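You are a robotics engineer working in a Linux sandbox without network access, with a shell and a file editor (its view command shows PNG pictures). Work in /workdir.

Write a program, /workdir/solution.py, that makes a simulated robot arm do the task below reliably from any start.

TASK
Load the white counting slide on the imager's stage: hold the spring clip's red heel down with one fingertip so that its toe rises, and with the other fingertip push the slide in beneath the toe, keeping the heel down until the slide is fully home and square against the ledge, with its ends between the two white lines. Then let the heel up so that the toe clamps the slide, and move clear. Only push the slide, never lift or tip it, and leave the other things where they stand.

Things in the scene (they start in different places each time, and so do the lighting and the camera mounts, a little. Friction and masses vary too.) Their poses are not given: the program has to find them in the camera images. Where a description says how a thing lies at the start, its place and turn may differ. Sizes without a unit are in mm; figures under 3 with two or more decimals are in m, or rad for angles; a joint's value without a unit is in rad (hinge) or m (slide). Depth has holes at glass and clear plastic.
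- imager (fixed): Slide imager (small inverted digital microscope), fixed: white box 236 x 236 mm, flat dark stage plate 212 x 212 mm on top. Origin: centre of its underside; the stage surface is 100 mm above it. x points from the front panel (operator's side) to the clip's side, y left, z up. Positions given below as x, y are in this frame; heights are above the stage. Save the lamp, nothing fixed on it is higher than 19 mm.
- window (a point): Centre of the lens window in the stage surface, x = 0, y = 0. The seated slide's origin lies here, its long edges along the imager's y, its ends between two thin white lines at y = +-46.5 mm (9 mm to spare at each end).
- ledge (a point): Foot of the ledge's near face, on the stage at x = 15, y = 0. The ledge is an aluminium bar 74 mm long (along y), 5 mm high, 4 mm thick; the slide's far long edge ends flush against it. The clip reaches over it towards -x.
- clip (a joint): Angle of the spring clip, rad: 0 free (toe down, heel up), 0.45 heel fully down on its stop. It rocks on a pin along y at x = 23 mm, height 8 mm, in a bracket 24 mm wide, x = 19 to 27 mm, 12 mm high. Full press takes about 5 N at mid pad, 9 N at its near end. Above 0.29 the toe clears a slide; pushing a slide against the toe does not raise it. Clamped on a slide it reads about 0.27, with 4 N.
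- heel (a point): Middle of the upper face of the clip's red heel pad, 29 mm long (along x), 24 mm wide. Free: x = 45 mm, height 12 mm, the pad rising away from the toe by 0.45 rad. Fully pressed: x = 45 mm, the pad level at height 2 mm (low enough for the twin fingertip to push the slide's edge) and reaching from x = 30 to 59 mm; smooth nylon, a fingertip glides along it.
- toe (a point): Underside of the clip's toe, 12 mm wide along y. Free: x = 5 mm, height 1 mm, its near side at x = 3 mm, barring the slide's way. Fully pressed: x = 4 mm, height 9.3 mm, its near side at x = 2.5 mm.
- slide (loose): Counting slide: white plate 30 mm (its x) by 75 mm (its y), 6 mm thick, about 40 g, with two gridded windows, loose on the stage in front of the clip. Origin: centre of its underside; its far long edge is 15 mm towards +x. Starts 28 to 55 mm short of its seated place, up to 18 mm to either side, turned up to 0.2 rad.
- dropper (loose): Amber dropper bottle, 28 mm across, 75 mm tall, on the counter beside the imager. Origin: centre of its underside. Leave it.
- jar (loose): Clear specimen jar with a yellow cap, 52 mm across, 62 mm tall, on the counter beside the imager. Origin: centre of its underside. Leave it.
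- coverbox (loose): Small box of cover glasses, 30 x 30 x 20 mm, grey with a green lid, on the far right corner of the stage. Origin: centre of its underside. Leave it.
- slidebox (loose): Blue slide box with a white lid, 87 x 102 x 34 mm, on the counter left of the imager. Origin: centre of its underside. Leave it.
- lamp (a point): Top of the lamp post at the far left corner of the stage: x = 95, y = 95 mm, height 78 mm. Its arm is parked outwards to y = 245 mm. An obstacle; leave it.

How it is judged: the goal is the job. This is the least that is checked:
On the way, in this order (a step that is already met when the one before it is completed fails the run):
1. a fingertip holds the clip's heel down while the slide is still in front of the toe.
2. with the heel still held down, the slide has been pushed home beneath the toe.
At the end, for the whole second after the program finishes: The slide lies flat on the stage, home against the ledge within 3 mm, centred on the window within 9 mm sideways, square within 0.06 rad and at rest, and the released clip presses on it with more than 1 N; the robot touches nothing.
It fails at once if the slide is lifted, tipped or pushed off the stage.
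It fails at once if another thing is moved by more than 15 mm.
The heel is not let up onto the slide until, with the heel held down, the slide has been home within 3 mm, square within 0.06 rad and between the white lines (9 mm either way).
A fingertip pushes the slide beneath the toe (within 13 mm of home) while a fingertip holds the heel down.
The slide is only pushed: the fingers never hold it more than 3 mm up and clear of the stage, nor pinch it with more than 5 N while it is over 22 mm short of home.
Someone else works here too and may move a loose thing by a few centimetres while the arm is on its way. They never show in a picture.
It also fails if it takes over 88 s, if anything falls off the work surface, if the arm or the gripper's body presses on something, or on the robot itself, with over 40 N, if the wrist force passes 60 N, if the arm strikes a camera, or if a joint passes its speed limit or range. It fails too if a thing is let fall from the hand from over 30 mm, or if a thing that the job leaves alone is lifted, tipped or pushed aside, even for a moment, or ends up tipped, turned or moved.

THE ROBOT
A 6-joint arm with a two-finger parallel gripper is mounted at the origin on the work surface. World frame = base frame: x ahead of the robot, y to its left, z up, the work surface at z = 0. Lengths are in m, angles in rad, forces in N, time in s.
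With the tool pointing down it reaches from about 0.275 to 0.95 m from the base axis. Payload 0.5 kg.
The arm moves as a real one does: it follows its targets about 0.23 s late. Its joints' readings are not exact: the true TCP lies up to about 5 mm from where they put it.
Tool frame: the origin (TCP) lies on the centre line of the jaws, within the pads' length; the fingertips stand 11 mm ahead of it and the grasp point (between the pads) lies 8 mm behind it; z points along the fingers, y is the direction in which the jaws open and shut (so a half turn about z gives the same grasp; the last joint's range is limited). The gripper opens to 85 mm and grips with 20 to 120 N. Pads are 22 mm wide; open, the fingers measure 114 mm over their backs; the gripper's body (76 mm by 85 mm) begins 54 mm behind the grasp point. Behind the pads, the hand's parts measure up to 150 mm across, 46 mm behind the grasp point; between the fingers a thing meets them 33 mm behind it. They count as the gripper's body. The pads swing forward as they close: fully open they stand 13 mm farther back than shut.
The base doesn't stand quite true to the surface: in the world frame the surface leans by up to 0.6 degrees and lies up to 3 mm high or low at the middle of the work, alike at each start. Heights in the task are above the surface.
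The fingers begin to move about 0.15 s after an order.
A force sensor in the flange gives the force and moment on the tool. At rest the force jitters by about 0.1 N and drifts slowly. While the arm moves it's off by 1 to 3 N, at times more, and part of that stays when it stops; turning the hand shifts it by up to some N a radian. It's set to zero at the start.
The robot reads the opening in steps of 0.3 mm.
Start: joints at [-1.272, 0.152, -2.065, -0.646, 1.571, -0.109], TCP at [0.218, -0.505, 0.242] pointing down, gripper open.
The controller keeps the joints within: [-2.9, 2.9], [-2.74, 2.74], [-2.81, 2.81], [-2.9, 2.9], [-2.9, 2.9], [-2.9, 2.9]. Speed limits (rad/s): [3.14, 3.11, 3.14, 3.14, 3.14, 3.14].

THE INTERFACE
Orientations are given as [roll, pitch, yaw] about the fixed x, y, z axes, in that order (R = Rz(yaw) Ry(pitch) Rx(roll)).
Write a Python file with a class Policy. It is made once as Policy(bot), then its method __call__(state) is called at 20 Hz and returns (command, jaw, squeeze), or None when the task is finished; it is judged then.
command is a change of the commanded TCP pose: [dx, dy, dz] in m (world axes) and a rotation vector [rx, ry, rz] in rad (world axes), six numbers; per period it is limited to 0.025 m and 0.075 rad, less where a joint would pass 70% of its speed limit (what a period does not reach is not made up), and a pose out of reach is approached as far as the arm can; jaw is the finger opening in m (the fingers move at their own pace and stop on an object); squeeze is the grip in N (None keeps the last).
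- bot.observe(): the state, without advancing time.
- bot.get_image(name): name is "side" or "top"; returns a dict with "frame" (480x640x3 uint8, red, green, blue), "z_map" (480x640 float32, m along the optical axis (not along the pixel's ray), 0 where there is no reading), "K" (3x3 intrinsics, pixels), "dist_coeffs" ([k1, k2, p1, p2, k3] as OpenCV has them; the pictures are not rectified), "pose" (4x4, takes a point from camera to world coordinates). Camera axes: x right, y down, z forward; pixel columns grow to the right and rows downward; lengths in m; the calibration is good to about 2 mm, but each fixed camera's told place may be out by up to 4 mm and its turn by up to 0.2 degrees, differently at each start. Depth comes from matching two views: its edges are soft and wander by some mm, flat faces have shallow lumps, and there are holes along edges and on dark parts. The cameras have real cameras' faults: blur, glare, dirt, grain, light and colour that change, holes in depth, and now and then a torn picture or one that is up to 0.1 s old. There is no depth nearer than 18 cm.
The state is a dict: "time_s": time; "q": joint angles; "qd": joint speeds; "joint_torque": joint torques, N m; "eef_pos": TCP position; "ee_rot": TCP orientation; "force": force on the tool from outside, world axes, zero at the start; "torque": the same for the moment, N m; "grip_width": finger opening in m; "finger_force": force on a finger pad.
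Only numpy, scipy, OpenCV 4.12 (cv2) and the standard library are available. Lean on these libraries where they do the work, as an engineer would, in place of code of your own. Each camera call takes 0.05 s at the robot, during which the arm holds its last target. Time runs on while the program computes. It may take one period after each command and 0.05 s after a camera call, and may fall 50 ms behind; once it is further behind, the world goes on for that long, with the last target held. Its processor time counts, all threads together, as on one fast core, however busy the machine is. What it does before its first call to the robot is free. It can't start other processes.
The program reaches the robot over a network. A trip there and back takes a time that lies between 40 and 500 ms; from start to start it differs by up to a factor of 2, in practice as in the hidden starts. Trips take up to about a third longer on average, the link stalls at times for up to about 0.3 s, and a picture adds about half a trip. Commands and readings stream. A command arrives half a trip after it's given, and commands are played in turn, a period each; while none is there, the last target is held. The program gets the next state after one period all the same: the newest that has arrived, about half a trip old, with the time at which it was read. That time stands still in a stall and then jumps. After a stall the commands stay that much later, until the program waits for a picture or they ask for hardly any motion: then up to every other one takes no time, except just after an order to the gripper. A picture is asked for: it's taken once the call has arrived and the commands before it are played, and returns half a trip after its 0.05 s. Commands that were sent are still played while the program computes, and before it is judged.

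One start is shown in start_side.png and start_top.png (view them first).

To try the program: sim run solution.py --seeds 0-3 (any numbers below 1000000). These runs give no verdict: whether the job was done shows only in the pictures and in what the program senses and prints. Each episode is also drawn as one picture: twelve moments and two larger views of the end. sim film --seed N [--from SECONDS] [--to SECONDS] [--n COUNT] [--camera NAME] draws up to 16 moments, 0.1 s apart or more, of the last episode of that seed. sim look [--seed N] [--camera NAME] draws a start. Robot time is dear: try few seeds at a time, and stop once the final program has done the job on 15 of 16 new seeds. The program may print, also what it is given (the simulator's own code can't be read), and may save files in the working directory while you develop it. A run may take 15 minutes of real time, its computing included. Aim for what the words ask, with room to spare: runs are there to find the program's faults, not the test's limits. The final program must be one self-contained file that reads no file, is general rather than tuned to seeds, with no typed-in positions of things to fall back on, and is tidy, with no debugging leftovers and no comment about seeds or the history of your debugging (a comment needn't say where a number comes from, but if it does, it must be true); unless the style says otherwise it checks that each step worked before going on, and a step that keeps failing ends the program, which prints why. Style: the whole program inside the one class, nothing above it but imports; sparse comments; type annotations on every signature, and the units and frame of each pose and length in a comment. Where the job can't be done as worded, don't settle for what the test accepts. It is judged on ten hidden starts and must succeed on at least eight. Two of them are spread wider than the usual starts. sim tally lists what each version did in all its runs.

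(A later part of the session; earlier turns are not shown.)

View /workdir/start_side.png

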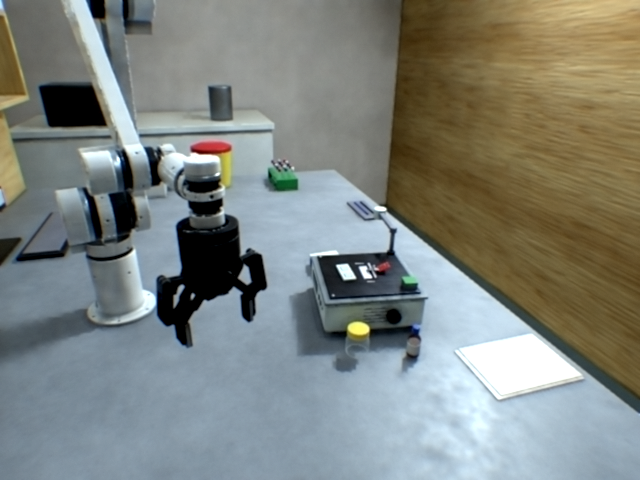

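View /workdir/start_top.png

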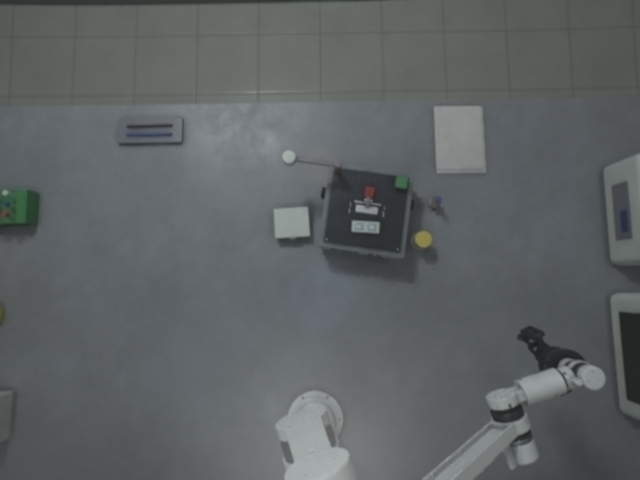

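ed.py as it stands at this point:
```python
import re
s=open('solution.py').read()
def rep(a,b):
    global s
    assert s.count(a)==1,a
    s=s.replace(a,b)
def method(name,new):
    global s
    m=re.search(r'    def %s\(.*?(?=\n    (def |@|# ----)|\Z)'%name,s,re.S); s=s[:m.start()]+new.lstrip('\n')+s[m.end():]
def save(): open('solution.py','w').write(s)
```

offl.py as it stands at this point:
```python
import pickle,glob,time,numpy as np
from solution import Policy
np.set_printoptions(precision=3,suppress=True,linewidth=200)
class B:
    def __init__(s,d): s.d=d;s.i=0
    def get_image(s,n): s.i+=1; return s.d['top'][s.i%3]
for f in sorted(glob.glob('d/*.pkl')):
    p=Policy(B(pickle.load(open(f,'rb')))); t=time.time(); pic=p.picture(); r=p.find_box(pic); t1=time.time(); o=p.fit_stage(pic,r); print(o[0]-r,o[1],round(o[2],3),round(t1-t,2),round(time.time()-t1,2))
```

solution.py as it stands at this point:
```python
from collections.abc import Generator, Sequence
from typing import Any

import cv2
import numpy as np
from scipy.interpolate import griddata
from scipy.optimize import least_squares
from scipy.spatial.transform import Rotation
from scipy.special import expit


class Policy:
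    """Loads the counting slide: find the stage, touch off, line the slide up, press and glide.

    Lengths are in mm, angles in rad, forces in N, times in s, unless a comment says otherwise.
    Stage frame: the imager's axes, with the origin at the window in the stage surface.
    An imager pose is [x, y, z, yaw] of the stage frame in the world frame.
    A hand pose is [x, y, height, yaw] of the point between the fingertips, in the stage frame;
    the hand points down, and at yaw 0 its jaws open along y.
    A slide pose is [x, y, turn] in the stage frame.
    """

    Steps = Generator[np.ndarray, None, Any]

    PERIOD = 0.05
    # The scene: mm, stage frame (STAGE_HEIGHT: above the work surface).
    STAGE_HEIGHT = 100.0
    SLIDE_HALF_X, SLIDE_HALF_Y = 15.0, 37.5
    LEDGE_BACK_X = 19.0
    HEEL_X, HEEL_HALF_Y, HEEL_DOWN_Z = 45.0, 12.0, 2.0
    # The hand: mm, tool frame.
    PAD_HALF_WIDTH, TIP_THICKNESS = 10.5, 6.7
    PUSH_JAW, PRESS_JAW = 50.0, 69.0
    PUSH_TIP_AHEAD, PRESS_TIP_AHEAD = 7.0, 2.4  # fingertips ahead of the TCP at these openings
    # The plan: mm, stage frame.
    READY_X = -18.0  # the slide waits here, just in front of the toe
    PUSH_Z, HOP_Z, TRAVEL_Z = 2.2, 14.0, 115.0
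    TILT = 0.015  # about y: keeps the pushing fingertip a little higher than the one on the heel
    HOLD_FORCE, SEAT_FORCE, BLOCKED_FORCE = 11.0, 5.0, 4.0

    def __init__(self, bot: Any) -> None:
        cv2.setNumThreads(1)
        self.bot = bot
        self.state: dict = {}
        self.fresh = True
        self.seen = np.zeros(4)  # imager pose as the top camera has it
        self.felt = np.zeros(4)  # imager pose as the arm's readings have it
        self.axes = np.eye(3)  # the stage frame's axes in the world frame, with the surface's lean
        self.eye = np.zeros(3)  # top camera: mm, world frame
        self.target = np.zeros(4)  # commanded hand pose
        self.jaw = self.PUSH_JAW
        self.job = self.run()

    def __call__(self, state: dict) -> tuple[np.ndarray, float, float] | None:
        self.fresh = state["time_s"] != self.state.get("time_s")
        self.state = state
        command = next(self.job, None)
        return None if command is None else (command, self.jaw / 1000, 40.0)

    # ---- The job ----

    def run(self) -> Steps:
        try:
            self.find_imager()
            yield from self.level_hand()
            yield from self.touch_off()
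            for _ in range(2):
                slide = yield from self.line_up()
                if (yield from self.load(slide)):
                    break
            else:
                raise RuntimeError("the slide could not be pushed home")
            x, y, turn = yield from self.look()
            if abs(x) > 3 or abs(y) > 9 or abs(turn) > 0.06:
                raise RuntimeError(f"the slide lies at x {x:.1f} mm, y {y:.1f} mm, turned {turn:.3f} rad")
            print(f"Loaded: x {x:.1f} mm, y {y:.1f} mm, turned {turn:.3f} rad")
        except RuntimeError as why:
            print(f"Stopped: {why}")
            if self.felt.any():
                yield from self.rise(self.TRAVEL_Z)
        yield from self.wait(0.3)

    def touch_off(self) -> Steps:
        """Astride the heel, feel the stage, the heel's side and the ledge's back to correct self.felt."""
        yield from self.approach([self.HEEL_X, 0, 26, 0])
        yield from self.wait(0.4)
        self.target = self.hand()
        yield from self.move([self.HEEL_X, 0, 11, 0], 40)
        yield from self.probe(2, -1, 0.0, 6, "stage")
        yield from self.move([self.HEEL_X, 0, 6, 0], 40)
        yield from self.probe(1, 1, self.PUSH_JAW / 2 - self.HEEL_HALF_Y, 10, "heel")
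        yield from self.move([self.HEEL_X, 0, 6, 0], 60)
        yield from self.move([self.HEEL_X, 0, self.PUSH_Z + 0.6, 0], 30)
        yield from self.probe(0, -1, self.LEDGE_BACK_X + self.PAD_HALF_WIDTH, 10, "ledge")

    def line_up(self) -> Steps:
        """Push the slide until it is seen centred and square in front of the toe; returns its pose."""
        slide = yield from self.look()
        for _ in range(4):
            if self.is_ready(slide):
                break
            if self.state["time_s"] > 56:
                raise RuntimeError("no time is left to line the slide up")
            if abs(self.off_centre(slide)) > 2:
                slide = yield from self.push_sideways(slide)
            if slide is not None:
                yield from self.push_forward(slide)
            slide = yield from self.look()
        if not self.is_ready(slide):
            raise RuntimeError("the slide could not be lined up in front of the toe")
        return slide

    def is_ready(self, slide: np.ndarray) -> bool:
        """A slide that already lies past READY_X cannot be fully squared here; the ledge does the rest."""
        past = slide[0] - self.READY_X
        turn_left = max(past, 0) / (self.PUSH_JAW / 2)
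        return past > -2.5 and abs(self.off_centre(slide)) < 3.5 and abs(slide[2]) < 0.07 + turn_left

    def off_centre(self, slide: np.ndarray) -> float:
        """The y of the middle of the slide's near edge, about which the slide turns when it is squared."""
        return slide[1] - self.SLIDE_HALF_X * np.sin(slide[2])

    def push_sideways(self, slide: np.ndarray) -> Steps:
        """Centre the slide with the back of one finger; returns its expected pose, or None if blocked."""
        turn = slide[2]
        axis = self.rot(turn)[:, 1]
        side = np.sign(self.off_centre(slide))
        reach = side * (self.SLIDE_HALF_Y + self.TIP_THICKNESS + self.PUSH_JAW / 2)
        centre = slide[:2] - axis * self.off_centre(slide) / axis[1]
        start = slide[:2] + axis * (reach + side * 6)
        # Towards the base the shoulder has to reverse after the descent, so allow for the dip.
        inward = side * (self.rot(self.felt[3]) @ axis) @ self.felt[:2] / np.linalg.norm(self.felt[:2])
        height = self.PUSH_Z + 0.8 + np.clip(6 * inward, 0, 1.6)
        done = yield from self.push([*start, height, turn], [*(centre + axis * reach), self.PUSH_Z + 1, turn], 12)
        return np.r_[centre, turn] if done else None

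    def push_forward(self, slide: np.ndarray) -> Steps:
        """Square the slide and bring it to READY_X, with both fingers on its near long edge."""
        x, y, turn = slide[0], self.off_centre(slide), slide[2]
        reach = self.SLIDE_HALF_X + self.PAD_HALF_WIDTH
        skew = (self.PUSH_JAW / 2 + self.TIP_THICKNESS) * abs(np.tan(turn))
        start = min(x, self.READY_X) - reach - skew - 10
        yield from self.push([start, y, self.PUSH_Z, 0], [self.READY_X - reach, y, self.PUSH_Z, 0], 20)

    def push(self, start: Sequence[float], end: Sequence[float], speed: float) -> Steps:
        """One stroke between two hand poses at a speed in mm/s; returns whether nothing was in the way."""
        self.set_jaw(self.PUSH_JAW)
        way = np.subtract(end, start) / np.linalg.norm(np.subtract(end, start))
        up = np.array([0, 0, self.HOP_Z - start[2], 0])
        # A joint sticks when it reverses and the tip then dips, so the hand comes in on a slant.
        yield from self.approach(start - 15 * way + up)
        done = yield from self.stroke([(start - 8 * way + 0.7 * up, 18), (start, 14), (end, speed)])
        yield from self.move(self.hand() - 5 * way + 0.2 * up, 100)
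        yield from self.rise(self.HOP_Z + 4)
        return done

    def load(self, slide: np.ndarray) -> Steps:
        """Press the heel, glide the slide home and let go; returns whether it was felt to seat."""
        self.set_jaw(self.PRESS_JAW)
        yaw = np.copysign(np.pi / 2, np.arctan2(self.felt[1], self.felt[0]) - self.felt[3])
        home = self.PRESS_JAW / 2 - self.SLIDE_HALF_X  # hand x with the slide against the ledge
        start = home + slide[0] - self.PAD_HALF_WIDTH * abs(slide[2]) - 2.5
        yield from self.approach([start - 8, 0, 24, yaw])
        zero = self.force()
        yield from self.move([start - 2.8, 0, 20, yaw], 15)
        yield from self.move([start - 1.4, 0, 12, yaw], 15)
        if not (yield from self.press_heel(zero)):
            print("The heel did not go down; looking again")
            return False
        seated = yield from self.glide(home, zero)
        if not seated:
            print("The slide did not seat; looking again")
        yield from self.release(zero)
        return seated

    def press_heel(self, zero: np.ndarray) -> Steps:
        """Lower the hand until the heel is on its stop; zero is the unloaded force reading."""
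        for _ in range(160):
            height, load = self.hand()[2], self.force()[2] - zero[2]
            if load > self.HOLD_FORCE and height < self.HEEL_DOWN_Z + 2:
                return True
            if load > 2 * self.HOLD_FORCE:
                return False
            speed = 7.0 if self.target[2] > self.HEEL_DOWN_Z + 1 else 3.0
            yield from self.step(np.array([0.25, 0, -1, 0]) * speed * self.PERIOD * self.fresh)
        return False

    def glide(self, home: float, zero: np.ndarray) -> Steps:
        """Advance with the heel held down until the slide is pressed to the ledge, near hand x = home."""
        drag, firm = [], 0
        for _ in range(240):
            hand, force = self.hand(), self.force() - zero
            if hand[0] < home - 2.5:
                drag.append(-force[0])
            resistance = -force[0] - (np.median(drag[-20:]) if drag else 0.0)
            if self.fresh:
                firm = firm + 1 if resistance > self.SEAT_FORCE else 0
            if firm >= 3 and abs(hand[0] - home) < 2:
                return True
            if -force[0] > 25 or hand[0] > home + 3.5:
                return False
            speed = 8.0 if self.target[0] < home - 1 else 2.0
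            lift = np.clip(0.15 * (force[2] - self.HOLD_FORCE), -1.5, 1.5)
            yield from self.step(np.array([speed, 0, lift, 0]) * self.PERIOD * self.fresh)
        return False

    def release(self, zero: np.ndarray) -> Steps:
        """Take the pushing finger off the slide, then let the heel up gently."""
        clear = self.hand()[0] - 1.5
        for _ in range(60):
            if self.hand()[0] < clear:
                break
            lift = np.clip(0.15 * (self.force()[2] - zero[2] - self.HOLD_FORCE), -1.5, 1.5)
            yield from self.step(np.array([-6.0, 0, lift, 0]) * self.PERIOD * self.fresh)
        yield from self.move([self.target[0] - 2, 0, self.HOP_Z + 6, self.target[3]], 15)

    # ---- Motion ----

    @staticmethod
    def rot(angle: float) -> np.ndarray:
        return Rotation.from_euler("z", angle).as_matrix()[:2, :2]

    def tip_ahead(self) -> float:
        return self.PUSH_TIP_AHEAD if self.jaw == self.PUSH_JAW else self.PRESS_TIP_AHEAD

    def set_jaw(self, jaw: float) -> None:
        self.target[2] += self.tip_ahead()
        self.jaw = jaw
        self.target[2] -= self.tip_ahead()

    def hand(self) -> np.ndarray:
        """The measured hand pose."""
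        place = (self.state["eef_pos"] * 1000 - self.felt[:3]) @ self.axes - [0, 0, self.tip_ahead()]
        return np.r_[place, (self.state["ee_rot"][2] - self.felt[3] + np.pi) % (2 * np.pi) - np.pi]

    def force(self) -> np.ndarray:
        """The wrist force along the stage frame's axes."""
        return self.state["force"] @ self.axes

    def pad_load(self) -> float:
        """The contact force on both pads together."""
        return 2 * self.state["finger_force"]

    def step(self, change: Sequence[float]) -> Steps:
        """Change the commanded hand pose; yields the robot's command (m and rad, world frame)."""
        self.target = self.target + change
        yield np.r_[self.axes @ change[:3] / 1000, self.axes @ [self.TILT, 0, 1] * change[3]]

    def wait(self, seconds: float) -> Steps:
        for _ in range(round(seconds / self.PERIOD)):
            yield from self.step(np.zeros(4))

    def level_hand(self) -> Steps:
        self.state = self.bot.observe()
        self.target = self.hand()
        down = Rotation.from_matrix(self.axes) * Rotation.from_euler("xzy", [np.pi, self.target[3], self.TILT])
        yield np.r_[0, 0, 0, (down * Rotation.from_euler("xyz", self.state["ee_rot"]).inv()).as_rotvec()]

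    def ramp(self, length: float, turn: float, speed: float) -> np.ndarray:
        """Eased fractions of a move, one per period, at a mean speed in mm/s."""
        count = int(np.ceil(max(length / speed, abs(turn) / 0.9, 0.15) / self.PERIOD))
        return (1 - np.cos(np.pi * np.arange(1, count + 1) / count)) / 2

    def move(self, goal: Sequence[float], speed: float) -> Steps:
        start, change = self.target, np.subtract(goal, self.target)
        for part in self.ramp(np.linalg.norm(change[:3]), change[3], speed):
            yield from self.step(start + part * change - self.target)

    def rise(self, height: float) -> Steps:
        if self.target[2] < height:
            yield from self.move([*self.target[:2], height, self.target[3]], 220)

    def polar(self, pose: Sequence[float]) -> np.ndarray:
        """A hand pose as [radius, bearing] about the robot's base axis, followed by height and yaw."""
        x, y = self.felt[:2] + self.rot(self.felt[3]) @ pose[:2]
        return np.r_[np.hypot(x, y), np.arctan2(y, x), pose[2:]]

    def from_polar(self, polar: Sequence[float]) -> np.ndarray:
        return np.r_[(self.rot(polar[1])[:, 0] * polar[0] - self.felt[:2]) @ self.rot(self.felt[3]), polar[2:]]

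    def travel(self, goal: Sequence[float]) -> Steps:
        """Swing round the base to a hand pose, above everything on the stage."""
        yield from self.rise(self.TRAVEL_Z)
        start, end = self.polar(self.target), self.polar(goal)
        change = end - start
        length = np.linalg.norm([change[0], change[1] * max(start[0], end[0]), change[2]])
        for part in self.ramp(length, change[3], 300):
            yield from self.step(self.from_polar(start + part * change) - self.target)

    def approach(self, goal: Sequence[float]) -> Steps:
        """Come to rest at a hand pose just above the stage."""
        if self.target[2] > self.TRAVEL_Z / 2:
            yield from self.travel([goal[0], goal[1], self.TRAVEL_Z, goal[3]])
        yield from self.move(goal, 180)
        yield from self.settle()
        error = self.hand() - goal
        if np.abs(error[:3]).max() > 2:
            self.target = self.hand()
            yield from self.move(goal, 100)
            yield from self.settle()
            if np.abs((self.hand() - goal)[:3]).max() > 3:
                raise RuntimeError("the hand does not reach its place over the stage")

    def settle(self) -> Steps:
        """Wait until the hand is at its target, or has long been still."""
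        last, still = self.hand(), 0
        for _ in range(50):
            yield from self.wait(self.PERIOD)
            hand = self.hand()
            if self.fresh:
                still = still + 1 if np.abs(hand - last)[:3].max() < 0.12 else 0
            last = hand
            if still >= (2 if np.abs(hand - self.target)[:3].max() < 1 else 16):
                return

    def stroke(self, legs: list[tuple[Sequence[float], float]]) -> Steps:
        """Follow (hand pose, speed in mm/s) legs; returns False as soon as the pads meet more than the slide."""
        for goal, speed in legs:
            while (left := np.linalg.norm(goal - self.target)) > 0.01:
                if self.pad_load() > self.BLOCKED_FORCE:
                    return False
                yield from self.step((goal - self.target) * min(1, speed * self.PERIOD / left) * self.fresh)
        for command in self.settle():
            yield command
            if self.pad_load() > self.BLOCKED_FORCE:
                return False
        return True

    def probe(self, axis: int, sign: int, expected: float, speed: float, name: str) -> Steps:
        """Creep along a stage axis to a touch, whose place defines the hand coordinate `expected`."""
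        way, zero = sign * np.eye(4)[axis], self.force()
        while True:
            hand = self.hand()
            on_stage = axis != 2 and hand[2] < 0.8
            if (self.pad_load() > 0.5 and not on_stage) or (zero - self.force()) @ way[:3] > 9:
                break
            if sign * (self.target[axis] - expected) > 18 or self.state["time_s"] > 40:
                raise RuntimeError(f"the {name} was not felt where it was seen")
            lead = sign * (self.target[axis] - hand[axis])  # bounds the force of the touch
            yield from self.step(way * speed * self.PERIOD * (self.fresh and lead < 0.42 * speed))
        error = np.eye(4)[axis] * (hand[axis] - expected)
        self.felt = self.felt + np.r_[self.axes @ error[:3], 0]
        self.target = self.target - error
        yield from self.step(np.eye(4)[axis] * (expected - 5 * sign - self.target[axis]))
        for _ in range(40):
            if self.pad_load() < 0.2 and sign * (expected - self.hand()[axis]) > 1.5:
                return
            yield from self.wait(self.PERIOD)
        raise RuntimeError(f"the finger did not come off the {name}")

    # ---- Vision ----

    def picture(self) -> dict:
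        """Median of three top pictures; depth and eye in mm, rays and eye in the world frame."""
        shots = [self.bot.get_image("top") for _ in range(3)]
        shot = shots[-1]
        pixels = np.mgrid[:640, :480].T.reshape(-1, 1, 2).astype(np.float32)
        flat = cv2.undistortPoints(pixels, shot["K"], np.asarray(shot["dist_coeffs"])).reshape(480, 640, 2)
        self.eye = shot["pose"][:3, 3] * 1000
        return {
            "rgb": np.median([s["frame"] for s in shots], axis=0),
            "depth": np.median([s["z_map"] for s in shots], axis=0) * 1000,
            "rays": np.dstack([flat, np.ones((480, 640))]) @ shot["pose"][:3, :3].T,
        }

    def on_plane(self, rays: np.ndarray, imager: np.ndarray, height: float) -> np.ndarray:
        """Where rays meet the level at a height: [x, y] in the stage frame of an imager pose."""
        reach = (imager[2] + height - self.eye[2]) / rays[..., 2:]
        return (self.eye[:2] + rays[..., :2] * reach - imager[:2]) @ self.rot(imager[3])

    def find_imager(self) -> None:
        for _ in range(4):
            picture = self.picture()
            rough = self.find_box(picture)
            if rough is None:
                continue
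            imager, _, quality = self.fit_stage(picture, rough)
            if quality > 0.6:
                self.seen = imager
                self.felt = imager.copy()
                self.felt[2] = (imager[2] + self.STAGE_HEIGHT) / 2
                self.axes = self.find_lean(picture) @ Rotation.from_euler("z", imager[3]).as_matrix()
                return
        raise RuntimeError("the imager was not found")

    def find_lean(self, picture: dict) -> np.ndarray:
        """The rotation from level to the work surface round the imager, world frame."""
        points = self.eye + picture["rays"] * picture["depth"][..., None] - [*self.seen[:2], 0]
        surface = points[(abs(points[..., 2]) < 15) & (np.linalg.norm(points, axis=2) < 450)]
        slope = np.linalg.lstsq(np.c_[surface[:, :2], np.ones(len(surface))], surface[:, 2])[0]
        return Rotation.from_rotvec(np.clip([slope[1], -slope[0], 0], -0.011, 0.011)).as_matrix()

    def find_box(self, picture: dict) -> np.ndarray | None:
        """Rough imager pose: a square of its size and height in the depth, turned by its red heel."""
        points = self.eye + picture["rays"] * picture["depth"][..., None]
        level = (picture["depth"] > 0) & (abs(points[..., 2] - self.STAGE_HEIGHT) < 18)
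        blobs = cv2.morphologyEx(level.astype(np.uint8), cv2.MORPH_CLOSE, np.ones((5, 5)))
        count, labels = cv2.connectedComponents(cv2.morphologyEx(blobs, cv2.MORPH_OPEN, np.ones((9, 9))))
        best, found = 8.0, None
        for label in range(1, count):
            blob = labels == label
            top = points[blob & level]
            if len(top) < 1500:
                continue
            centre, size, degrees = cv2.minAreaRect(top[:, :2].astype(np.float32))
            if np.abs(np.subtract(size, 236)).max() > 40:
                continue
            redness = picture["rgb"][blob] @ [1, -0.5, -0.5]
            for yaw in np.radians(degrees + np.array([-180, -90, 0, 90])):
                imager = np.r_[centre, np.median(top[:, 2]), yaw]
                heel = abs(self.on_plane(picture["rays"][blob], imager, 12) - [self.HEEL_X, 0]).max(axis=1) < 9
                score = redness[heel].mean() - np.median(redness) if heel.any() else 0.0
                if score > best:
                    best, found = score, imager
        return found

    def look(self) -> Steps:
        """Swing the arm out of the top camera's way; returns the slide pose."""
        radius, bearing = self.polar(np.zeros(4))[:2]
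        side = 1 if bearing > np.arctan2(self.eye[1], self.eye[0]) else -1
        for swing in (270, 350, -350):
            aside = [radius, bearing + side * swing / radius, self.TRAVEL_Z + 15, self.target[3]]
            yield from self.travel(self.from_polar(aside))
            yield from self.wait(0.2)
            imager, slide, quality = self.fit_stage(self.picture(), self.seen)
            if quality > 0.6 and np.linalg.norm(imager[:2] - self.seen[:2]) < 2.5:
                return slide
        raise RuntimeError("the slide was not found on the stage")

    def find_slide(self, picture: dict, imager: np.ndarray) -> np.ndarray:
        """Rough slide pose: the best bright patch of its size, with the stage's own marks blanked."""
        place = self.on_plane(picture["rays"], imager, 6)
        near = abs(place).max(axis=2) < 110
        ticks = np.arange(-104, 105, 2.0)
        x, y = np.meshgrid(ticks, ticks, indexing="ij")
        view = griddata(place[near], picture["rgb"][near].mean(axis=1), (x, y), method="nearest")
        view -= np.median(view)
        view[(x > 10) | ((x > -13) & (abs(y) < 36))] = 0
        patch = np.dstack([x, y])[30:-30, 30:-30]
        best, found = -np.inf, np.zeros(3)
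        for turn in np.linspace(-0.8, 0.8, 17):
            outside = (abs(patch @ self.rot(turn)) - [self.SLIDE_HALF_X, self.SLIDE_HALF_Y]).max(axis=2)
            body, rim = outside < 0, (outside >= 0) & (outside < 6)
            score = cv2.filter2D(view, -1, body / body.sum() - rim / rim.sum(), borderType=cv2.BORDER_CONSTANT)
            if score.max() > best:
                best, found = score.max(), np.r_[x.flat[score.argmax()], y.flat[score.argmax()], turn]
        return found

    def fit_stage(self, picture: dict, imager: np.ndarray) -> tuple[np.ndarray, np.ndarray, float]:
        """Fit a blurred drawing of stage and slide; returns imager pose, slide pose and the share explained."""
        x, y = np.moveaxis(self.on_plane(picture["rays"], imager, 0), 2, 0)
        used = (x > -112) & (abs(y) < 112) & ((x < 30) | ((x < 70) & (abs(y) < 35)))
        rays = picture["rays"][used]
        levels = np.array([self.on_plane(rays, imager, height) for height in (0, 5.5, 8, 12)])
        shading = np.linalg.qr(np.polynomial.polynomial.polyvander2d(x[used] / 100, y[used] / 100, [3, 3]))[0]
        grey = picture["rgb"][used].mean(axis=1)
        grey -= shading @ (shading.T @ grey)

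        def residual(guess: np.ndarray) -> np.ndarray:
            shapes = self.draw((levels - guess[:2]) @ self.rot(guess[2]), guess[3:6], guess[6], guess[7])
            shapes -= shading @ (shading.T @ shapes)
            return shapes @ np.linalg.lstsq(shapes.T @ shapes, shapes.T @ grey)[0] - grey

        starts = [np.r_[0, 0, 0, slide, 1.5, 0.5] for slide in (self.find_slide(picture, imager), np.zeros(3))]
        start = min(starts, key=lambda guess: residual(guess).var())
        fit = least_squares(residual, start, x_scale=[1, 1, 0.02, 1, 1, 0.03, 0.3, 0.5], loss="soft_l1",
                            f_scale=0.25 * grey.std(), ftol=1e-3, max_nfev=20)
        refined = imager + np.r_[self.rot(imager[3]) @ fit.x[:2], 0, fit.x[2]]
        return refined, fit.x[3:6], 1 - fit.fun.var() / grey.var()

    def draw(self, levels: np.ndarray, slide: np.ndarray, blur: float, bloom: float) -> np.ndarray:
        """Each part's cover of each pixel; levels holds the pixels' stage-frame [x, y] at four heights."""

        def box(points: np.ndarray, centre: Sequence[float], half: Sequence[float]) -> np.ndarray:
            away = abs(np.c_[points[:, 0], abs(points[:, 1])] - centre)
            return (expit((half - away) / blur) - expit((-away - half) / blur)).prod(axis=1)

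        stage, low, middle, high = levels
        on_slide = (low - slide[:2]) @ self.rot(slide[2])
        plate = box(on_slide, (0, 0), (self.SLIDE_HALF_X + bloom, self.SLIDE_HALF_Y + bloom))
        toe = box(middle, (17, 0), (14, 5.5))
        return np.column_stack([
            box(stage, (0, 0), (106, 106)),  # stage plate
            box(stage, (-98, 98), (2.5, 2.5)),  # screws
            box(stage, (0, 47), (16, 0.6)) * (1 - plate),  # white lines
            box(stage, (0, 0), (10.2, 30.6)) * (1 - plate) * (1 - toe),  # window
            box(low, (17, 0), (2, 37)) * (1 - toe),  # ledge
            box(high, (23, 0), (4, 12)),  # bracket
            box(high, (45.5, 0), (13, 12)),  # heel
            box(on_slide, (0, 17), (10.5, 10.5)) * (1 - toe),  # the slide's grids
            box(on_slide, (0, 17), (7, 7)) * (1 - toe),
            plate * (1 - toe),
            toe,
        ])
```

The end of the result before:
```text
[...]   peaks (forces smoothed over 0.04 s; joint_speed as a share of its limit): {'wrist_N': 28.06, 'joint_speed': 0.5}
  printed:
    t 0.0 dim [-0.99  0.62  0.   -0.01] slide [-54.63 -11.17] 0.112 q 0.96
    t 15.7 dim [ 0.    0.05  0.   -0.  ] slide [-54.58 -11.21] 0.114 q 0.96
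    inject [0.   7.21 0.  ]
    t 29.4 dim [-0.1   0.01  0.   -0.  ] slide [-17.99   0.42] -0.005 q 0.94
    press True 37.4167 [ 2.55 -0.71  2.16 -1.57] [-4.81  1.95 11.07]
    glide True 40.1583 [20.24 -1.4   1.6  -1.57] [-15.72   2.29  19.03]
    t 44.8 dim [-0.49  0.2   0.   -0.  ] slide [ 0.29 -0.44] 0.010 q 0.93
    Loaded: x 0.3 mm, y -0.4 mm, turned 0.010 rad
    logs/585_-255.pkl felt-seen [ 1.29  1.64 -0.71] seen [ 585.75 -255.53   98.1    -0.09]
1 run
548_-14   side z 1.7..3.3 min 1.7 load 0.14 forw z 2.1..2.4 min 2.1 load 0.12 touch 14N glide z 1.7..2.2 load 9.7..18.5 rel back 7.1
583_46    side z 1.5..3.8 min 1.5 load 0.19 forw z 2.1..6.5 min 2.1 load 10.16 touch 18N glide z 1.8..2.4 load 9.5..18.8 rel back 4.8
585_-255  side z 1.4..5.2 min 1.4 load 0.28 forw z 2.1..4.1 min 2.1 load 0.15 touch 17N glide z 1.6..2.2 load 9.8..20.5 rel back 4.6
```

```bash
cd /workdir; sed -n 1,345p solution.py; awk 'length>120' solution.py
```

```text
from collections.abc import Generator, Sequence
from typing import Any

import cv2
import numpy as np
from scipy.interpolate import griddata
from scipy.optimize import least_squares
from scipy.spatial.transform import Rotation
from scipy.special import expit


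class Policy:
    """Loads the counting slide: find the stage, touch off, line the slide up, press and glide.

    Lengths are in mm, angles in rad, forces in N, times in s, unless a comment says otherwise.
    Stage frame: the imager's axes, with the origin at the window in the stage surface.
    An imager pose is [x, y, z, yaw] of the stage frame in the world frame.
    A hand pose is [x, y, height, yaw] of the point between the fingertips, in the stage frame;
    the hand points down, and at yaw 0 its jaws open along y.
    A slide pose is [x, y, turn] in the stage frame.
    """

    Steps = Generator[np.ndarray, None, Any]

    PERIOD = 0.05
    # The scene: mm, stage frame (STAGE_HEIGHT: above the work surface).
    STAGE_HEIGHT = 100.0
    SLIDE_HALF_X, SLIDE_HALF_Y = 15.0, 37.5
    LEDGE_BACK_X = 19.0
    HEEL_X, HEEL_HALF_Y, HEEL_DOWN_Z = 45.0, 12.0, 2.0
    # The hand: mm, tool frame.
    PAD_HALF_WIDTH, TIP_THICKNESS = 10.5, 6.7
    PUSH_JAW, PRESS_JAW = 50.0, 69.0
    PUSH_TIP_AHEAD, PRESS_TIP_AHEAD = 7.0, 2.4  # fingertips ahead of the TCP at these openings
    # The plan: mm, stage frame.
    READY_X = -18.0  # the slide waits here, just in front of the toe
    PUSH_Z, HOP_Z, TRAVEL_Z = 2.2, 14.0, 115.0
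    TILT = 0.015  # about y: keeps the pushing fingertip a little higher than the one on the heel
    HOLD_FORCE, SEAT_FORCE, BLOCKED_FORCE = 11.0, 5.0, 4.0

    def __init__(self, bot: Any) -> None:
        cv2.setNumThreads(1)
        self.bot = bot
        self.state: dict = {}
        self.fresh = True
        self.seen = np.zeros(4)  # imager pose as the top camera has it
        self.felt = np.zeros(4)  # imager pose as the arm's readings have it
        self.axes = np.eye(3)  # the stage frame's axes in the world frame, with the surface's lean
        self.eye = np.zeros(3)  # top camera: mm, world frame
        self.target = np.zeros(4)  # commanded hand pose
        self.jaw = self.PUSH_JAW
        self.job = self.run()

    def __call__(self, state: dict) -> tuple[np.ndarray, float, float] | None:
        self.fresh = state["time_s"] != self.state.get("time_s")
        self.state = state
        command = next(self.job, None)
        return None if command is None else (command, self.jaw / 1000, 40.0)

    # ---- The job ----

    def run(self) -> Steps:
        try:
            self.find_imager()
            yield from self.level_hand()
            yield from self.touch_off()
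            for _ in range(2):
                slide = yield from self.line_up()
                if (yield from self.load(slide)):
                    break
            else:
                raise RuntimeError("the slide could not be pushed home")
            x, y, turn = yield from self.look()
            if abs(x) > 3 or abs(y) > 9 or abs(turn) > 0.06:
                raise RuntimeError(f"the slide lies at x {x:.1f} mm, y {y:.1f} mm, turned {turn:.3f} rad")
            print(f"Loaded: x {x:.1f} mm, y {y:.1f} mm, turned {turn:.3f} rad")
        except RuntimeError as why:
            print(f"Stopped: {why}")
            if self.felt.any():
                yield from self.rise(self.TRAVEL_Z)
        yield from self.wait(0.3)

    def touch_off(self) -> Steps:
        """Astride the heel, feel the stage, the heel's side and the ledge's back to correct self.felt."""
        yield from self.approach([self.HEEL_X, 0, 26, 0])
        yield from self.wait(0.4)
        self.target = self.hand()
        yield from self.move([self.HEEL_X, 0, 11, 0], 40)
        yield from self.probe(2, -1, 0.0, 6, "stage")
        yield from self.move([self.HEEL_X, 0, 6, 0], 40)
        yield from self.probe(1, 1, self.PUSH_JAW / 2 - self.HEEL_HALF_Y, 10, "heel")
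        yield from self.move([self.HEEL_X, 0, 6, 0], 60)
        yield from self.move([self.HEEL_X, 0, self.PUSH_Z + 0.6, 0], 30)
        yield from self.probe(0, -1, self.LEDGE_BACK_X + self.PAD_HALF_WIDTH, 10, "ledge")

    def line_up(self) -> Steps:
        """Push the slide until it is seen centred and square in front of the toe; returns its pose."""
        slide = yield from self.look()
        for _ in range(4):
            if self.is_ready(slide):
                break
            if self.state["time_s"] > 56:
                raise RuntimeError("no time is left to line the slide up")
            if abs(self.off_centre(slide)) > 2:
                slide = yield from self.push_sideways(slide)
            if slide is not None:
                yield from self.push_forward(slide)
            slide = yield from self.look()
        if not self.is_ready(slide):
            raise RuntimeError("the slide could not be lined up in front of the toe")
        return slide

    def is_ready(self, slide: np.ndarray) -> bool:
        """A slide that already lies past READY_X cannot be fully squared here; the ledge does the rest."""
        past = slide[0] - self.READY_X
        turn_left = max(past, 0) / (self.PUSH_JAW / 2)
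        return past > -2.5 and abs(self.off_centre(slide)) < 3.5 and abs(slide[2]) < 0.07 + turn_left

    def off_centre(self, slide: np.ndarray) -> float:
        """The y of the middle of the slide's near edge, about which the slide turns when it is squared."""
        return slide[1] - self.SLIDE_HALF_X * np.sin(slide[2])

    def push_sideways(self, slide: np.ndarray) -> Steps:
        """Centre the slide with the back of one finger; returns its expected pose, or None if blocked."""
        turn = slide[2]
        axis = self.rot(turn)[:, 1]
        side = np.sign(self.off_centre(slide))
        reach = side * (self.SLIDE_HALF_Y + self.TIP_THICKNESS + self.PUSH_JAW / 2)
        centre = slide[:2] - axis * self.off_centre(slide) / axis[1]
        start = slide[:2] + axis * (reach + side * 6)
        # Towards the base the shoulder has to reverse after the descent, so allow for the dip.
        inward = side * (self.rot(self.felt[3]) @ axis) @ self.felt[:2] / np.linalg.norm(self.felt[:2])
        height = self.PUSH_Z + 0.8 + np.clip(6 * inward, 0, 1.6)
        done = yield from self.push([*start, height, turn], [*(centre + axis * reach), self.PUSH_Z + 1, turn], 12)
        return np.r_[centre, turn] if done else None

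    def push_forward(self, slide: np.ndarray) -> Steps:
        """Square the slide and bring it to READY_X, with both fingers on its near long edge."""
        x, y, turn = slide[0], self.off_centre(slide), slide[2]
        reach = self.SLIDE_HALF_X + self.PAD_HALF_WIDTH
        skew = (self.PUSH_JAW / 2 + self.TIP_THICKNESS) * abs(np.tan(turn))
        start = min(x, self.READY_X) - reach - skew - 10
        yield from self.push([start, y, self.PUSH_Z, 0], [self.READY_X - reach, y, self.PUSH_Z, 0], 20)

    def push(self, start: Sequence[float], end: Sequence[float], speed: float) -> Steps:
        """One stroke between two hand poses at a speed in mm/s; returns whether nothing was in the way."""
        self.set_jaw(self.PUSH_JAW)
        way = np.subtract(end, start) / np.linalg.norm(np.subtract(end, start))
        up = np.array([0, 0, self.HOP_Z - start[2], 0])
        # A joint sticks when it reverses and the tip then dips, so the hand comes in on a slant.
        yield from self.approach(start - 15 * way + up)
        done = yield from self.stroke([(start - 8 * way + 0.7 * up, 18), (start, 14), (end, speed)])
        yield from self.move(self.hand() - 5 * way + 0.2 * up, 100)
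        yield from self.rise(self.HOP_Z + 4)
        return done

    def load(self, slide: np.ndarray) -> Steps:
        """Press the heel, glide the slide home and let go; returns whether it was felt to seat."""
        self.set_jaw(self.PRESS_JAW)
        yaw = np.copysign(np.pi / 2, np.arctan2(self.felt[1], self.felt[0]) - self.felt[3])
        home = self.PRESS_JAW / 2 - self.SLIDE_HALF_X  # hand x with the slide against the ledge
        start = home + slide[0] - self.PAD_HALF_WIDTH * abs(slide[2]) - 2.5
        yield from self.approach([start - 8, 0, 24, yaw])
        zero = self.force()
        yield from self.move([start - 2.8, 0, 20, yaw], 15)
        yield from self.move([start - 1.4, 0, 12, yaw], 15)
        if not (yield from self.press_heel(zero)):
            print("The heel did not go down; looking again")
            return False
        seated = yield from self.glide(home, zero)
        if not seated:
            print("The slide did not seat; looking again")
        yield from self.release(zero)
        return seated

    def press_heel(self, zero: np.ndarray) -> Steps:
        """Lower the hand until the heel is on its stop; zero is the unloaded force reading."""
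        for _ in range(160):
            height, load = self.hand()[2], self.force()[2] - zero[2]
            if load > self.HOLD_FORCE and height < self.HEEL_DOWN_Z + 2:
                return True
            if load > 2 * self.HOLD_FORCE:
                return False
            speed = 7.0 if self.target[2] > self.HEEL_DOWN_Z + 1 else 3.0
            yield from self.step(np.array([0.25, 0, -1, 0]) * speed * self.PERIOD * self.fresh)
        return False

    def glide(self, home: float, zero: np.ndarray) -> Steps:
        """Advance with the heel held down until the slide is pressed to the ledge, near hand x = home."""
        drag, firm = [], 0
        for _ in range(240):
            hand, force = self.hand(), self.force() - zero
            if hand[0] < home - 2.5:
                drag.append(-force[0])
            resistance = -force[0] - (np.median(drag[-20:]) if drag else 0.0)
            if self.fresh:
                firm = firm + 1 if resistance > self.SEAT_FORCE else 0
            if firm >= 3 and abs(hand[0] - home) < 2:
                return True
            if -force[0] > 25 or hand[0] > home + 3.5:
                return False
            speed = 8.0 if self.target[0] < home - 1 else 2.0
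            lift = np.clip(0.15 * (force[2] - self.HOLD_FORCE), -1.5, 1.5)
            yield from self.step(np.array([speed, 0, lift, 0]) * self.PERIOD * self.fresh)
        return False

    def release(self, zero: np.ndarray) -> Steps:
        """Take the pushing finger off the slide, then let the heel up gently."""
        clear = self.hand()[0] - 1.5
        for _ in range(60):
            if self.hand()[0] < clear:
                break
            lift = np.clip(0.15 * (self.force()[2] - zero[2] - self.HOLD_FORCE), -1.5, 1.5)
            yield from self.step(np.array([-6.0, 0, lift, 0]) * self.PERIOD * self.fresh)
        yield from self.move([self.target[0] - 2, 0, self.HOP_Z + 6, self.target[3]], 15)

    # ---- Motion ----

    @staticmethod
    def rot(angle: float) -> np.ndarray:
        return Rotation.from_euler("z", angle).as_matrix()[:2, :2]

    def tip_ahead(self) -> float:
        return self.PUSH_TIP_AHEAD if self.jaw == self.PUSH_JAW else self.PRESS_TIP_AHEAD

    def set_jaw(self, jaw: float) -> None:
        self.target[2] += self.tip_ahead()
        self.jaw = jaw
        self.target[2] -= self.tip_ahead()

    def hand(self) -> np.ndarray:
        """The measured hand pose."""
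        place = (self.state["eef_pos"] * 1000 - self.felt[:3]) @ self.axes - [0, 0, self.tip_ahead()]
        return np.r_[place, (self.state["ee_rot"][2] - self.felt[3] + np.pi) % (2 * np.pi) - np.pi]

    def force(self) -> np.ndarray:
        """The wrist force along the stage frame's axes."""
        return self.state["force"] @ self.axes

    def pad_load(self) -> float:
        """The contact force on both pads together."""
        return 2 * self.state["finger_force"]

    def step(self, change: Sequence[float]) -> Steps:
        """Change the commanded hand pose; yields the robot's command (m and rad, world frame)."""
        self.target = self.target + change
        yield np.r_[self.axes @ change[:3] / 1000, self.axes @ [self.TILT, 0, 1] * change[3]]

    def wait(self, seconds: float) -> Steps:
        for _ in range(round(seconds / self.PERIOD)):
            yield from self.step(np.zeros(4))

    def level_hand(self) -> Steps:
        self.state = self.bot.observe()
        self.target = self.hand()
        down = Rotation.from_matrix(self.axes) * Rotation.from_euler("xzy", [np.pi, self.target[3], self.TILT])
        yield np.r_[0, 0, 0, (down * Rotation.from_euler("xyz", self.state["ee_rot"]).inv()).as_rotvec()]

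    def ramp(self, length: float, turn: float, speed: float) -> np.ndarray:
        """Eased fractions of a move, one per period, at a mean speed in mm/s."""
        count = int(np.ceil(max(length / speed, abs(turn) / 0.9, 0.15) / self.PERIOD))
        return (1 - np.cos(np.pi * np.arange(1, count + 1) / count)) / 2

    def move(self, goal: Sequence[float], speed: float) -> Steps:
        start, change = self.target, np.subtract(goal, self.target)
        for part in self.ramp(np.linalg.norm(change[:3]), change[3], speed):
            yield from self.step(start + part * change - self.target)

    def rise(self, height: float) -> Steps:
        if self.target[2] < height:
            yield from self.move([*self.target[:2], height, self.target[3]], 220)

    def polar(self, pose: Sequence[float]) -> np.ndarray:
        """A hand pose as [radius, bearing] about the robot's base axis, followed by height and yaw."""
        x, y = self.felt[:2] + self.rot(self.felt[3]) @ pose[:2]
        return np.r_[np.hypot(x, y), np.arctan2(y, x), pose[2:]]

    def from_polar(self, polar: Sequence[float]) -> np.ndarray:
        return np.r_[(self.rot(polar[1])[:, 0] * polar[0] - self.felt[:2]) @ self.rot(self.felt[3]), polar[2:]]

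    def travel(self, goal: Sequence[float]) -> Steps:
        """Swing round the base to a hand pose, above everything on the stage."""
        yield from self.rise(self.TRAVEL_Z)
        start, end = self.polar(self.target), self.polar(goal)
        change = end - start
        length = np.linalg.norm([change[0], change[1] * max(start[0], end[0]), change[2]])
        for part in self.ramp(length, change[3], 300):
            yield from self.step(self.from_polar(start + part * change) - self.target)

    def approach(self, goal: Sequence[float]) -> Steps:
        """Come to rest at a hand pose just above the stage."""
        if self.target[2] > self.TRAVEL_Z / 2:
            yield from self.travel([goal[0], goal[1], self.TRAVEL_Z, goal[3]])
        yield from self.move(goal, 180)
        yield from self.settle()
        error = self.hand() - goal
        if np.abs(error[:3]).max() > 2:
            self.target = self.hand()
            yield from self.move(goal, 100)
            yield from self.settle()
            if np.abs((self.hand() - goal)[:3]).max() > 3:
                raise RuntimeError("the hand does not reach its place over the stage")

    def settle(self) -> Steps:
        """Wait until the hand is at its target, or has long been still."""
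        last, still = self.hand(), 0
        for _ in range(50):
            yield from self.wait(self.PERIOD)
            hand = self.hand()
            if self.fresh:
                still = still + 1 if np.abs(hand - last)[:3].max() < 0.12 else 0
            last = hand
            if still >= (2 if np.abs(hand - self.target)[:3].max() < 1 else 16):
                return

    def stroke(self, legs: list[tuple[Sequence[float], float]]) -> Steps:
        """Follow (hand pose, speed in mm/s) legs; returns False as soon as the pads meet more than the slide."""
        for goal, speed in legs:
            while (left := np.linalg.norm(goal - self.target)) > 0.01:
                if self.pad_load() > self.BLOCKED_FORCE:
                    return False
                yield from self.step((goal - self.target) * min(1, speed * self.PERIOD / left) * self.fresh)
        for command in self.settle():
            yield command
            if self.pad_load() > self.BLOCKED_FORCE:
                return False
        return True

    def probe(self, axis: int, sign: int, expected: float, speed: float, name: str) -> Steps:
        """Creep along a stage axis to a touch, whose place defines the hand coordinate `expected`."""
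        way, zero = sign * np.eye(4)[axis], self.force()
        while True:
            hand = self.hand()
            on_stage = axis != 2 and hand[2] < 0.8
            if (self.pad_load() > 0.5 and not on_stage) or (zero - self.force()) @ way[:3] > 9:
                break
            if sign * (self.target[axis] - expected) > 18 or self.state["time_s"] > 40:
                raise RuntimeError(f"the {name} was not felt where it was seen")
            lead = sign * (self.target[axis] - hand[axis])  # bounds the force of the touch
            yield from self.step(way * speed * self.PERIOD * (self.fresh and lead < 0.42 * speed))
        error = np.eye(4)[axis] * (hand[axis] - expected)
        self.felt = self.felt + np.r_[self.axes @ error[:3], 0]
        self.target = self.target - error
        yield from self.step(np.eye(4)[axis] * (expected - 5 * sign - self.target[axis]))
        for _ in range(40):
```

```bash
cd /workdir; python3 - <<'E'
from ed import *
rep("firm >= 3 and abs(hand[0] - home) < 2","firm >= 3 and hand[0] > home - 1.2")
rep("hand[0] > home + 3.5","hand[0] > home + 4")
rep('''        best, found = 8.0, None
''','''        redness = picture["rgb"] @ [1, -0.5, -0.5]
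        best, found = 8.0, None
''')
rep('''            redness = picture["rgb"][blob] @ [1, -0.5, -0.5]
''','')
rep('''heel = abs(self.on_plane(picture["rays"][blob], imager, 12) - [self.HEEL_X, 0]).max(axis=1) < 9''','''heel = abs(self.on_plane(picture["rays"], imager, 12) - [self.HEEL_X, 0]).max(axis=2) < 9''')
rep("np.median(redness) if","np.median(redness[blob]) if")
rep("        self.fresh = True\n","        self.fresh = True  # False while the link stalls\n")
rep("        self.jaw = self.PUSH_JAW\n","        self.jaw = self.PUSH_JAW  # mm\n")
rep('''    def tip_ahead(self) -> float:
''','''    def tip_ahead(self) -> float:
        """How far the fingertips stand ahead of the TCP: mm, tool frame."""
''')
rep('''    def set_jaw(self, jaw: float) -> None:
''','''    def set_jaw(self, jaw: float) -> None:
        """Order an opening in mm; the fingertips' height changes with it."""
''')
rep('''    def level_hand(self) -> Steps:
''','''    def level_hand(self) -> Steps:
        """Take over the present hand pose as the target, and point the hand down at the stage."""
''')
rep('''    def move(self, goal: Sequence[float], speed: float) -> Steps:
''','''    def move(self, goal: Sequence[float], speed: float) -> Steps:
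        """Move straight to a hand pose at a mean speed in mm/s."""
''')
rep('''    def rise(self, height: float) -> Steps:
''','''    def rise(self, height: float) -> Steps:
        """Lift the fingertips to at least this height: mm, stage frame."""
''')
rep('''    def from_polar(self, polar: Sequence[float]) -> np.ndarray:
''','''    def from_polar(self, polar: Sequence[float]) -> np.ndarray:
        """The hand pose that has this polar form."""
''')
rep('''Creep along a stage axis to a touch, whose''','''Creep along a stage axis (speed in mm/s) to a touch, whose''')
save()
E
OMP_NUM_THREADS=1 python3 offl.py | cut -c1-90 | head -4; sim run solution.py --seeds 100-107 | grep -v drawn
```

```text
[-0.897 -1.158  0.     0.001] [-38.396   8.394  -0.182] 0.976 0.25 0.49
[-1.69  -0.872  0.     0.003] [-46.029  -2.813  -0.039] 0.974 0.26 0.39
[-1.477 -1.474  0.     0.004] [-32.921  14.423   0.091] 0.907 0.23 0.37
[-1.983  0.813  0.    -0.002] [-27.446   5.326  -0.062] 0.941 0.24 0.49
seed 100: ran (41.28 s, 1.22 s of it while the program computed)
  peaks (forces smoothed over 0.04 s; joint_speed as a share of its limit): {'wrist_N': 26.36, 'joint_speed': 0.54}
  printed:
    Loaded: x -0.0 mm, y 1.1 mm, turned -0.018 rad
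seed 101: ran (47.95 s, 1.02 s of it while the program computed)
  peaks (forces smoothed over 0.04 s; joint_speed as a share of its limit): {'wrist_N': 29.17, 'joint_speed': 0.29}
  printed:
    Loaded: x -0.4 mm, y 0.1 mm, turned 0.001 rad
seed 102: ran (41.53 s, 1.09 s of it while the program computed)
  peaks (forces smoothed over 0.04 s; joint_speed as a share of its limit): {'wrist_N': 27.48, 'joint_speed': 0.54}
  printed:
    Loaded: x 1.0 mm, y -1.4 mm, turned 0.002 rad
seed 103: ran (45.35 s, 0.99 s of it while the program computed)
  peaks (forces smoothed over 0.04 s; joint_speed as a share of its limit): {'wrist_N': 28.07, 'joint_speed': 0.56}
  printed:
    Loaded: x -0.5 mm, y 0.1 mm, turned -0.006 rad
seed 104: ran (46.13 s, 1.16 s of it while the program computed)
  peaks (forces smoothed over 0.04 s; joint_speed as a share of its limit): {'wrist_N': 25.27, 'joint_speed': 0.53}
  printed:
    Loaded: x 0.2 mm, y 0.5 mm, turned 0.001 rad
seed 105: ran (47.6 s, 1.08 s of it while the program computed)
  peaks (forces smoothed over 0.04 s; joint_speed as a share of its limit): {'wrist_N': 30.3, 'joint_speed': 0.54}
  printed:
    Loaded: x 0.0 mm, y 0.1 mm, turned 0.005 rad
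seed 106: ran (46.53 s, 1.18 s of it while the program computed)
  peaks (forces smoothed over 0.04 s; joint_speed as a share of its limit): {'wrist_N': 28.22, 'joint_speed': 0.29}
  printed:
    Loaded: x -0.7 mm, y -0.5 mm, turned -0.002 rad
seed 107: ran (48.07 s, 1.04 s of it while the program computed)
  peaks (forces smoothed over 0.04 s; joint_speed as a share of its limit): {'wrist_N': 30.13, 'joint_speed': 0.55}
  printed:
    Loaded: x -0.3 mm, y 0.2 mm, turned -0.009 rad
8 run
```

```bash
cd /workdir; sim run solution.py --seeds 108-115 | grep -v drawn; sim tally solution.py
python3 - <<'E'
import cv2,glob,numpy as np
T=[]
for s in range(100,116):
    im=cv2.imread(glob.glob('pics/film_*_%d.png'%s)[-1])[675:,:600]
    f=im.astype(int); g=cv2.blur((f[...,2]-(f[...,0]+f[...,1])/2-abs(f[...,1]-f[...,0])).astype('f4'),(5,5)); g[:100]=0; g[300:]=0; g[:,:150]=0; g[:,470:]=0
    v,u=np.unravel_index(g.argmax(),g.shape); T.append(cv2.resize(im[v-50:v+70,u-75:u+75],None,fx=2.6,fy=2.6,interpolation=cv2.INTER_CUBIC))
cv2.imwrite('r.png',np.vstack([np.hstack(T[i:i+4]) for i in range(0,16,4)]))
E
```

View /workdir/r.png

```text
seed 108: ran (48.61 s, 0.97 s of it while the program computed)
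  peaks (forces smoothed over 0.04 s; joint_speed as a share of its limit): {'wrist_N': 31.0, 'joint_speed': 0.55}
  printed:
    Loaded: x -0.2 mm, y -0.4 mm, turned 0.005 rad
seed 109: ran (47.89 s, 1.06 s of it while the program computed)
  peaks (forces smoothed over 0.04 s; joint_speed as a share of its limit): {'wrist_N': 31.0, 'joint_speed': 0.55}
  printed:
    Loaded: x -0.6 mm, y -0.2 mm, turned 0.003 rad
seed 110: ran (45.94 s, 1.11 s of it while the program computed)
  peaks (forces smoothed over 0.04 s; joint_speed as a share of its limit): {'wrist_N': 29.64, 'joint_speed': 0.54}
  printed:
    Loaded: x 0.5 mm, y 0.9 mm, turned 0.000 rad
seed 111: ran (46.69 s, 1.13 s of it while the program computed)
  peaks (forces smoothed over 0.04 s; joint_speed as a share of its limit): {'wrist_N': 23.46, 'joint_speed': 0.56}
  printed:
    Loaded: x -0.1 mm, y 0.5 mm, turned 0.010 rad
seed 112: ran (41.68 s, 1.02 s of it while the program computed)
  peaks (forces smoothed over 0.04 s; joint_speed as a share of its limit): {'wrist_N': 26.95, 'joint_speed': 0.54}
  printed:
    Loaded: x -0.2 mm, y 1.6 mm, turned 0.001 rad
seed 113: ran (48.77 s, 1.07 s of it while the program computed)
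  peaks (forces smoothed over 0.04 s; joint_speed as a share of its limit): {'wrist_N': 27.0, 'joint_speed': 0.53}
  printed:
    Loaded: x 0.0 mm, y 0.5 mm, turned -0.016 rad
seed 114: ran (46.7 s, 1.16 s of it while the program computed)
  peaks (forces smoothed over 0.04 s; joint_speed as a share of its limit): {'wrist_N': 23.16, 'joint_speed': 0.55}
  printed:
    Loaded: x 0.6 mm, y -0.5 mm, turned -0.004 rad
seed 115: ran (48.99 s, 0.91 s of it while the program computed)
  peaks (forces smoothed over 0.04 s; joint_speed as a share of its limit): {'wrist_N': 27.8, 'joint_speed': 0.52}
  printed:
    Loaded: x -0.1 mm, y -0.2 mm, turned 0.009 rad
8 run
version 1, probe.py: 3 runs, on seeds 0-2; peak wrist force 0 N, highest fall 0 mm, largest shift of a thing to be left alone 0 mm
version 2, probe.py: 12 runs, on seeds 3-14; peak wrist force 0 N, highest fall 0 mm, largest shift of a thing to be left alone 0 mm
version 3, e1.py: 1 runs, on seeds 4; peak wrist force 17 N, highest fall 0 mm, largest shift of a thing to be left alone 0 mm
version 4, dev.py: 1 runs, on seeds 4; peak wrist force 60 N, highest fall 0 mm, largest shift of a thing to be left alone 0 mm
version 5, dev.py: 1 runs, on seeds 4; peak wrist force 61 N, highest fall 0 mm, largest shift of a thing to be left alone 0 mm
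version 6, dev.py: 1 runs, on seeds 4; peak wrist force 24 N, highest fall 0 mm, largest shift of a thing to be left alone 0 mm
version 7, dev.py: 6 runs, on seeds 20-25; peak wrist force 29 N, highest fall 0 mm, largest shift of a thing to be left alone 0 mm
version 8, dev.py: 6 runs, on seeds 30-35; peak wrist force 28 N, highest fall 0 mm, largest shift of a thing to be left alone 0 mm
version 9, dev.py: 3 runs, on seeds 21-22,25; peak wrist force 30 N, highest fall 0 mm, largest shift of a thing to be left alone 0 mm
version 10, solution.py as it stands: 16 runs, on seeds 100-115; peak wrist force 31 N, highest fall 0 mm, largest shift of a thing to be left alone 0 mm
```

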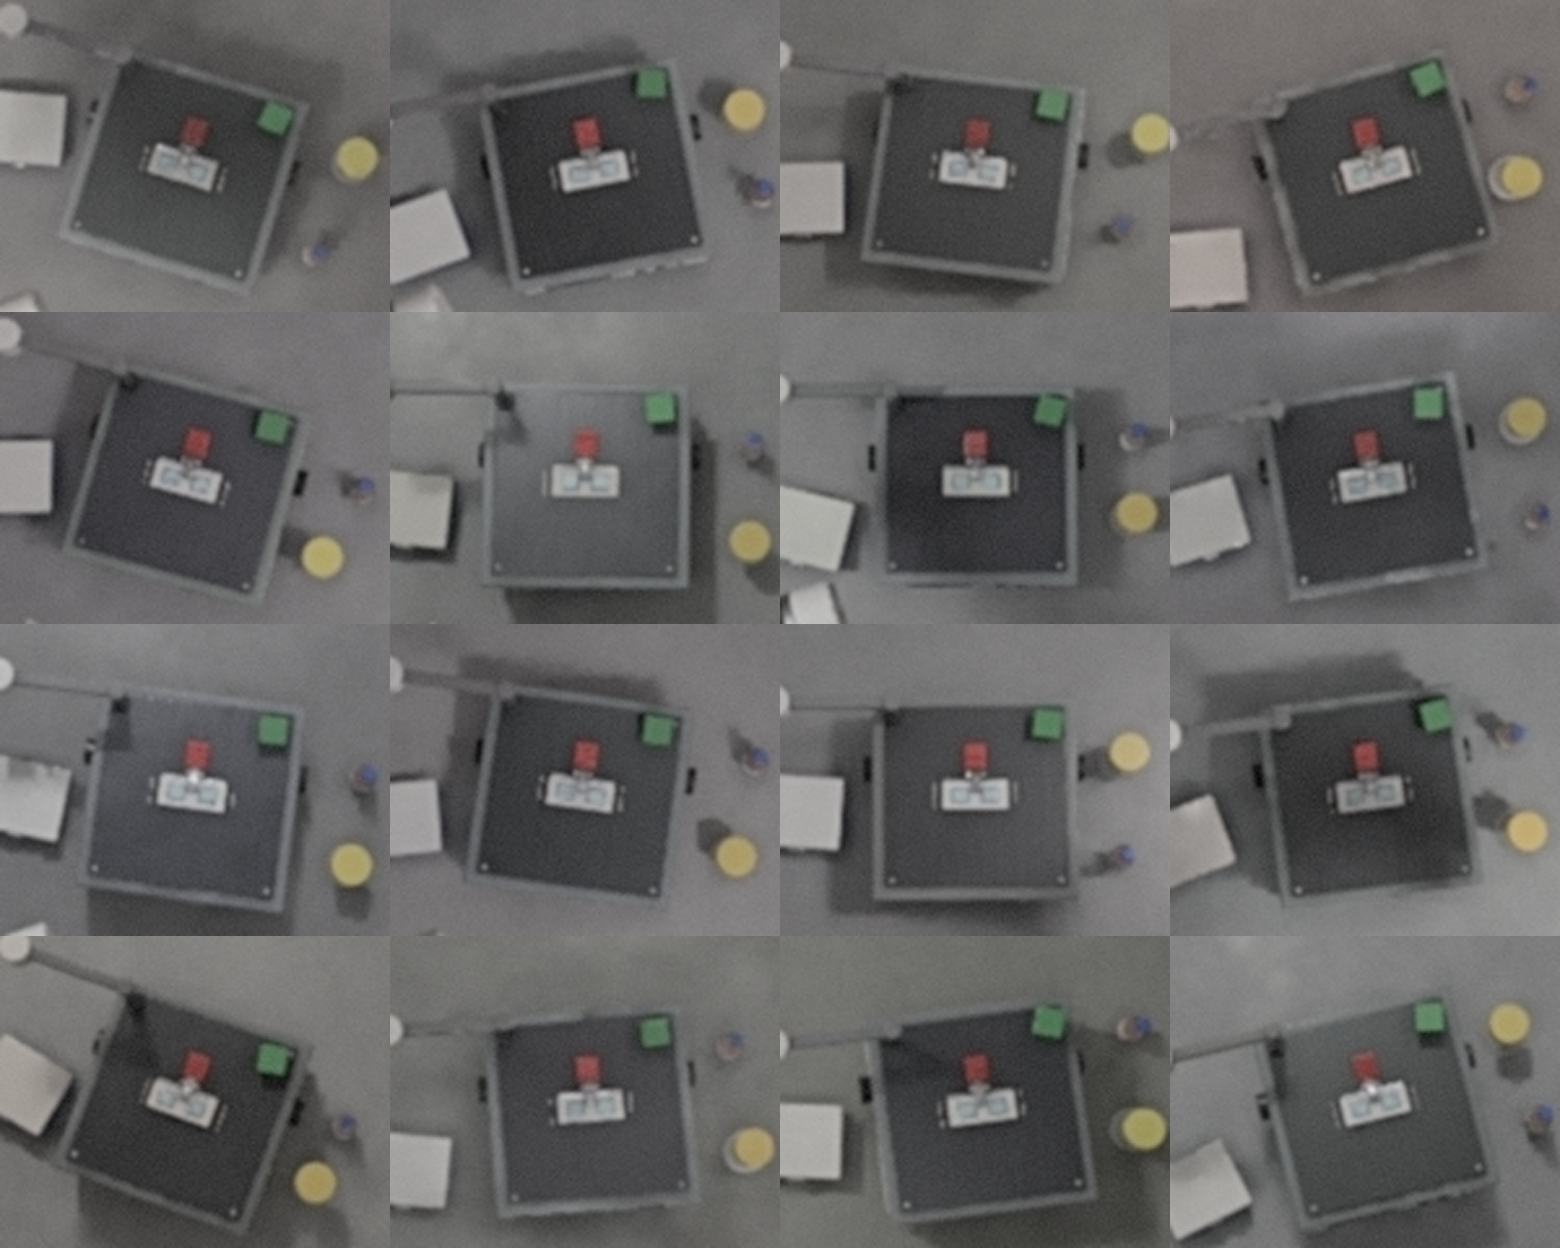

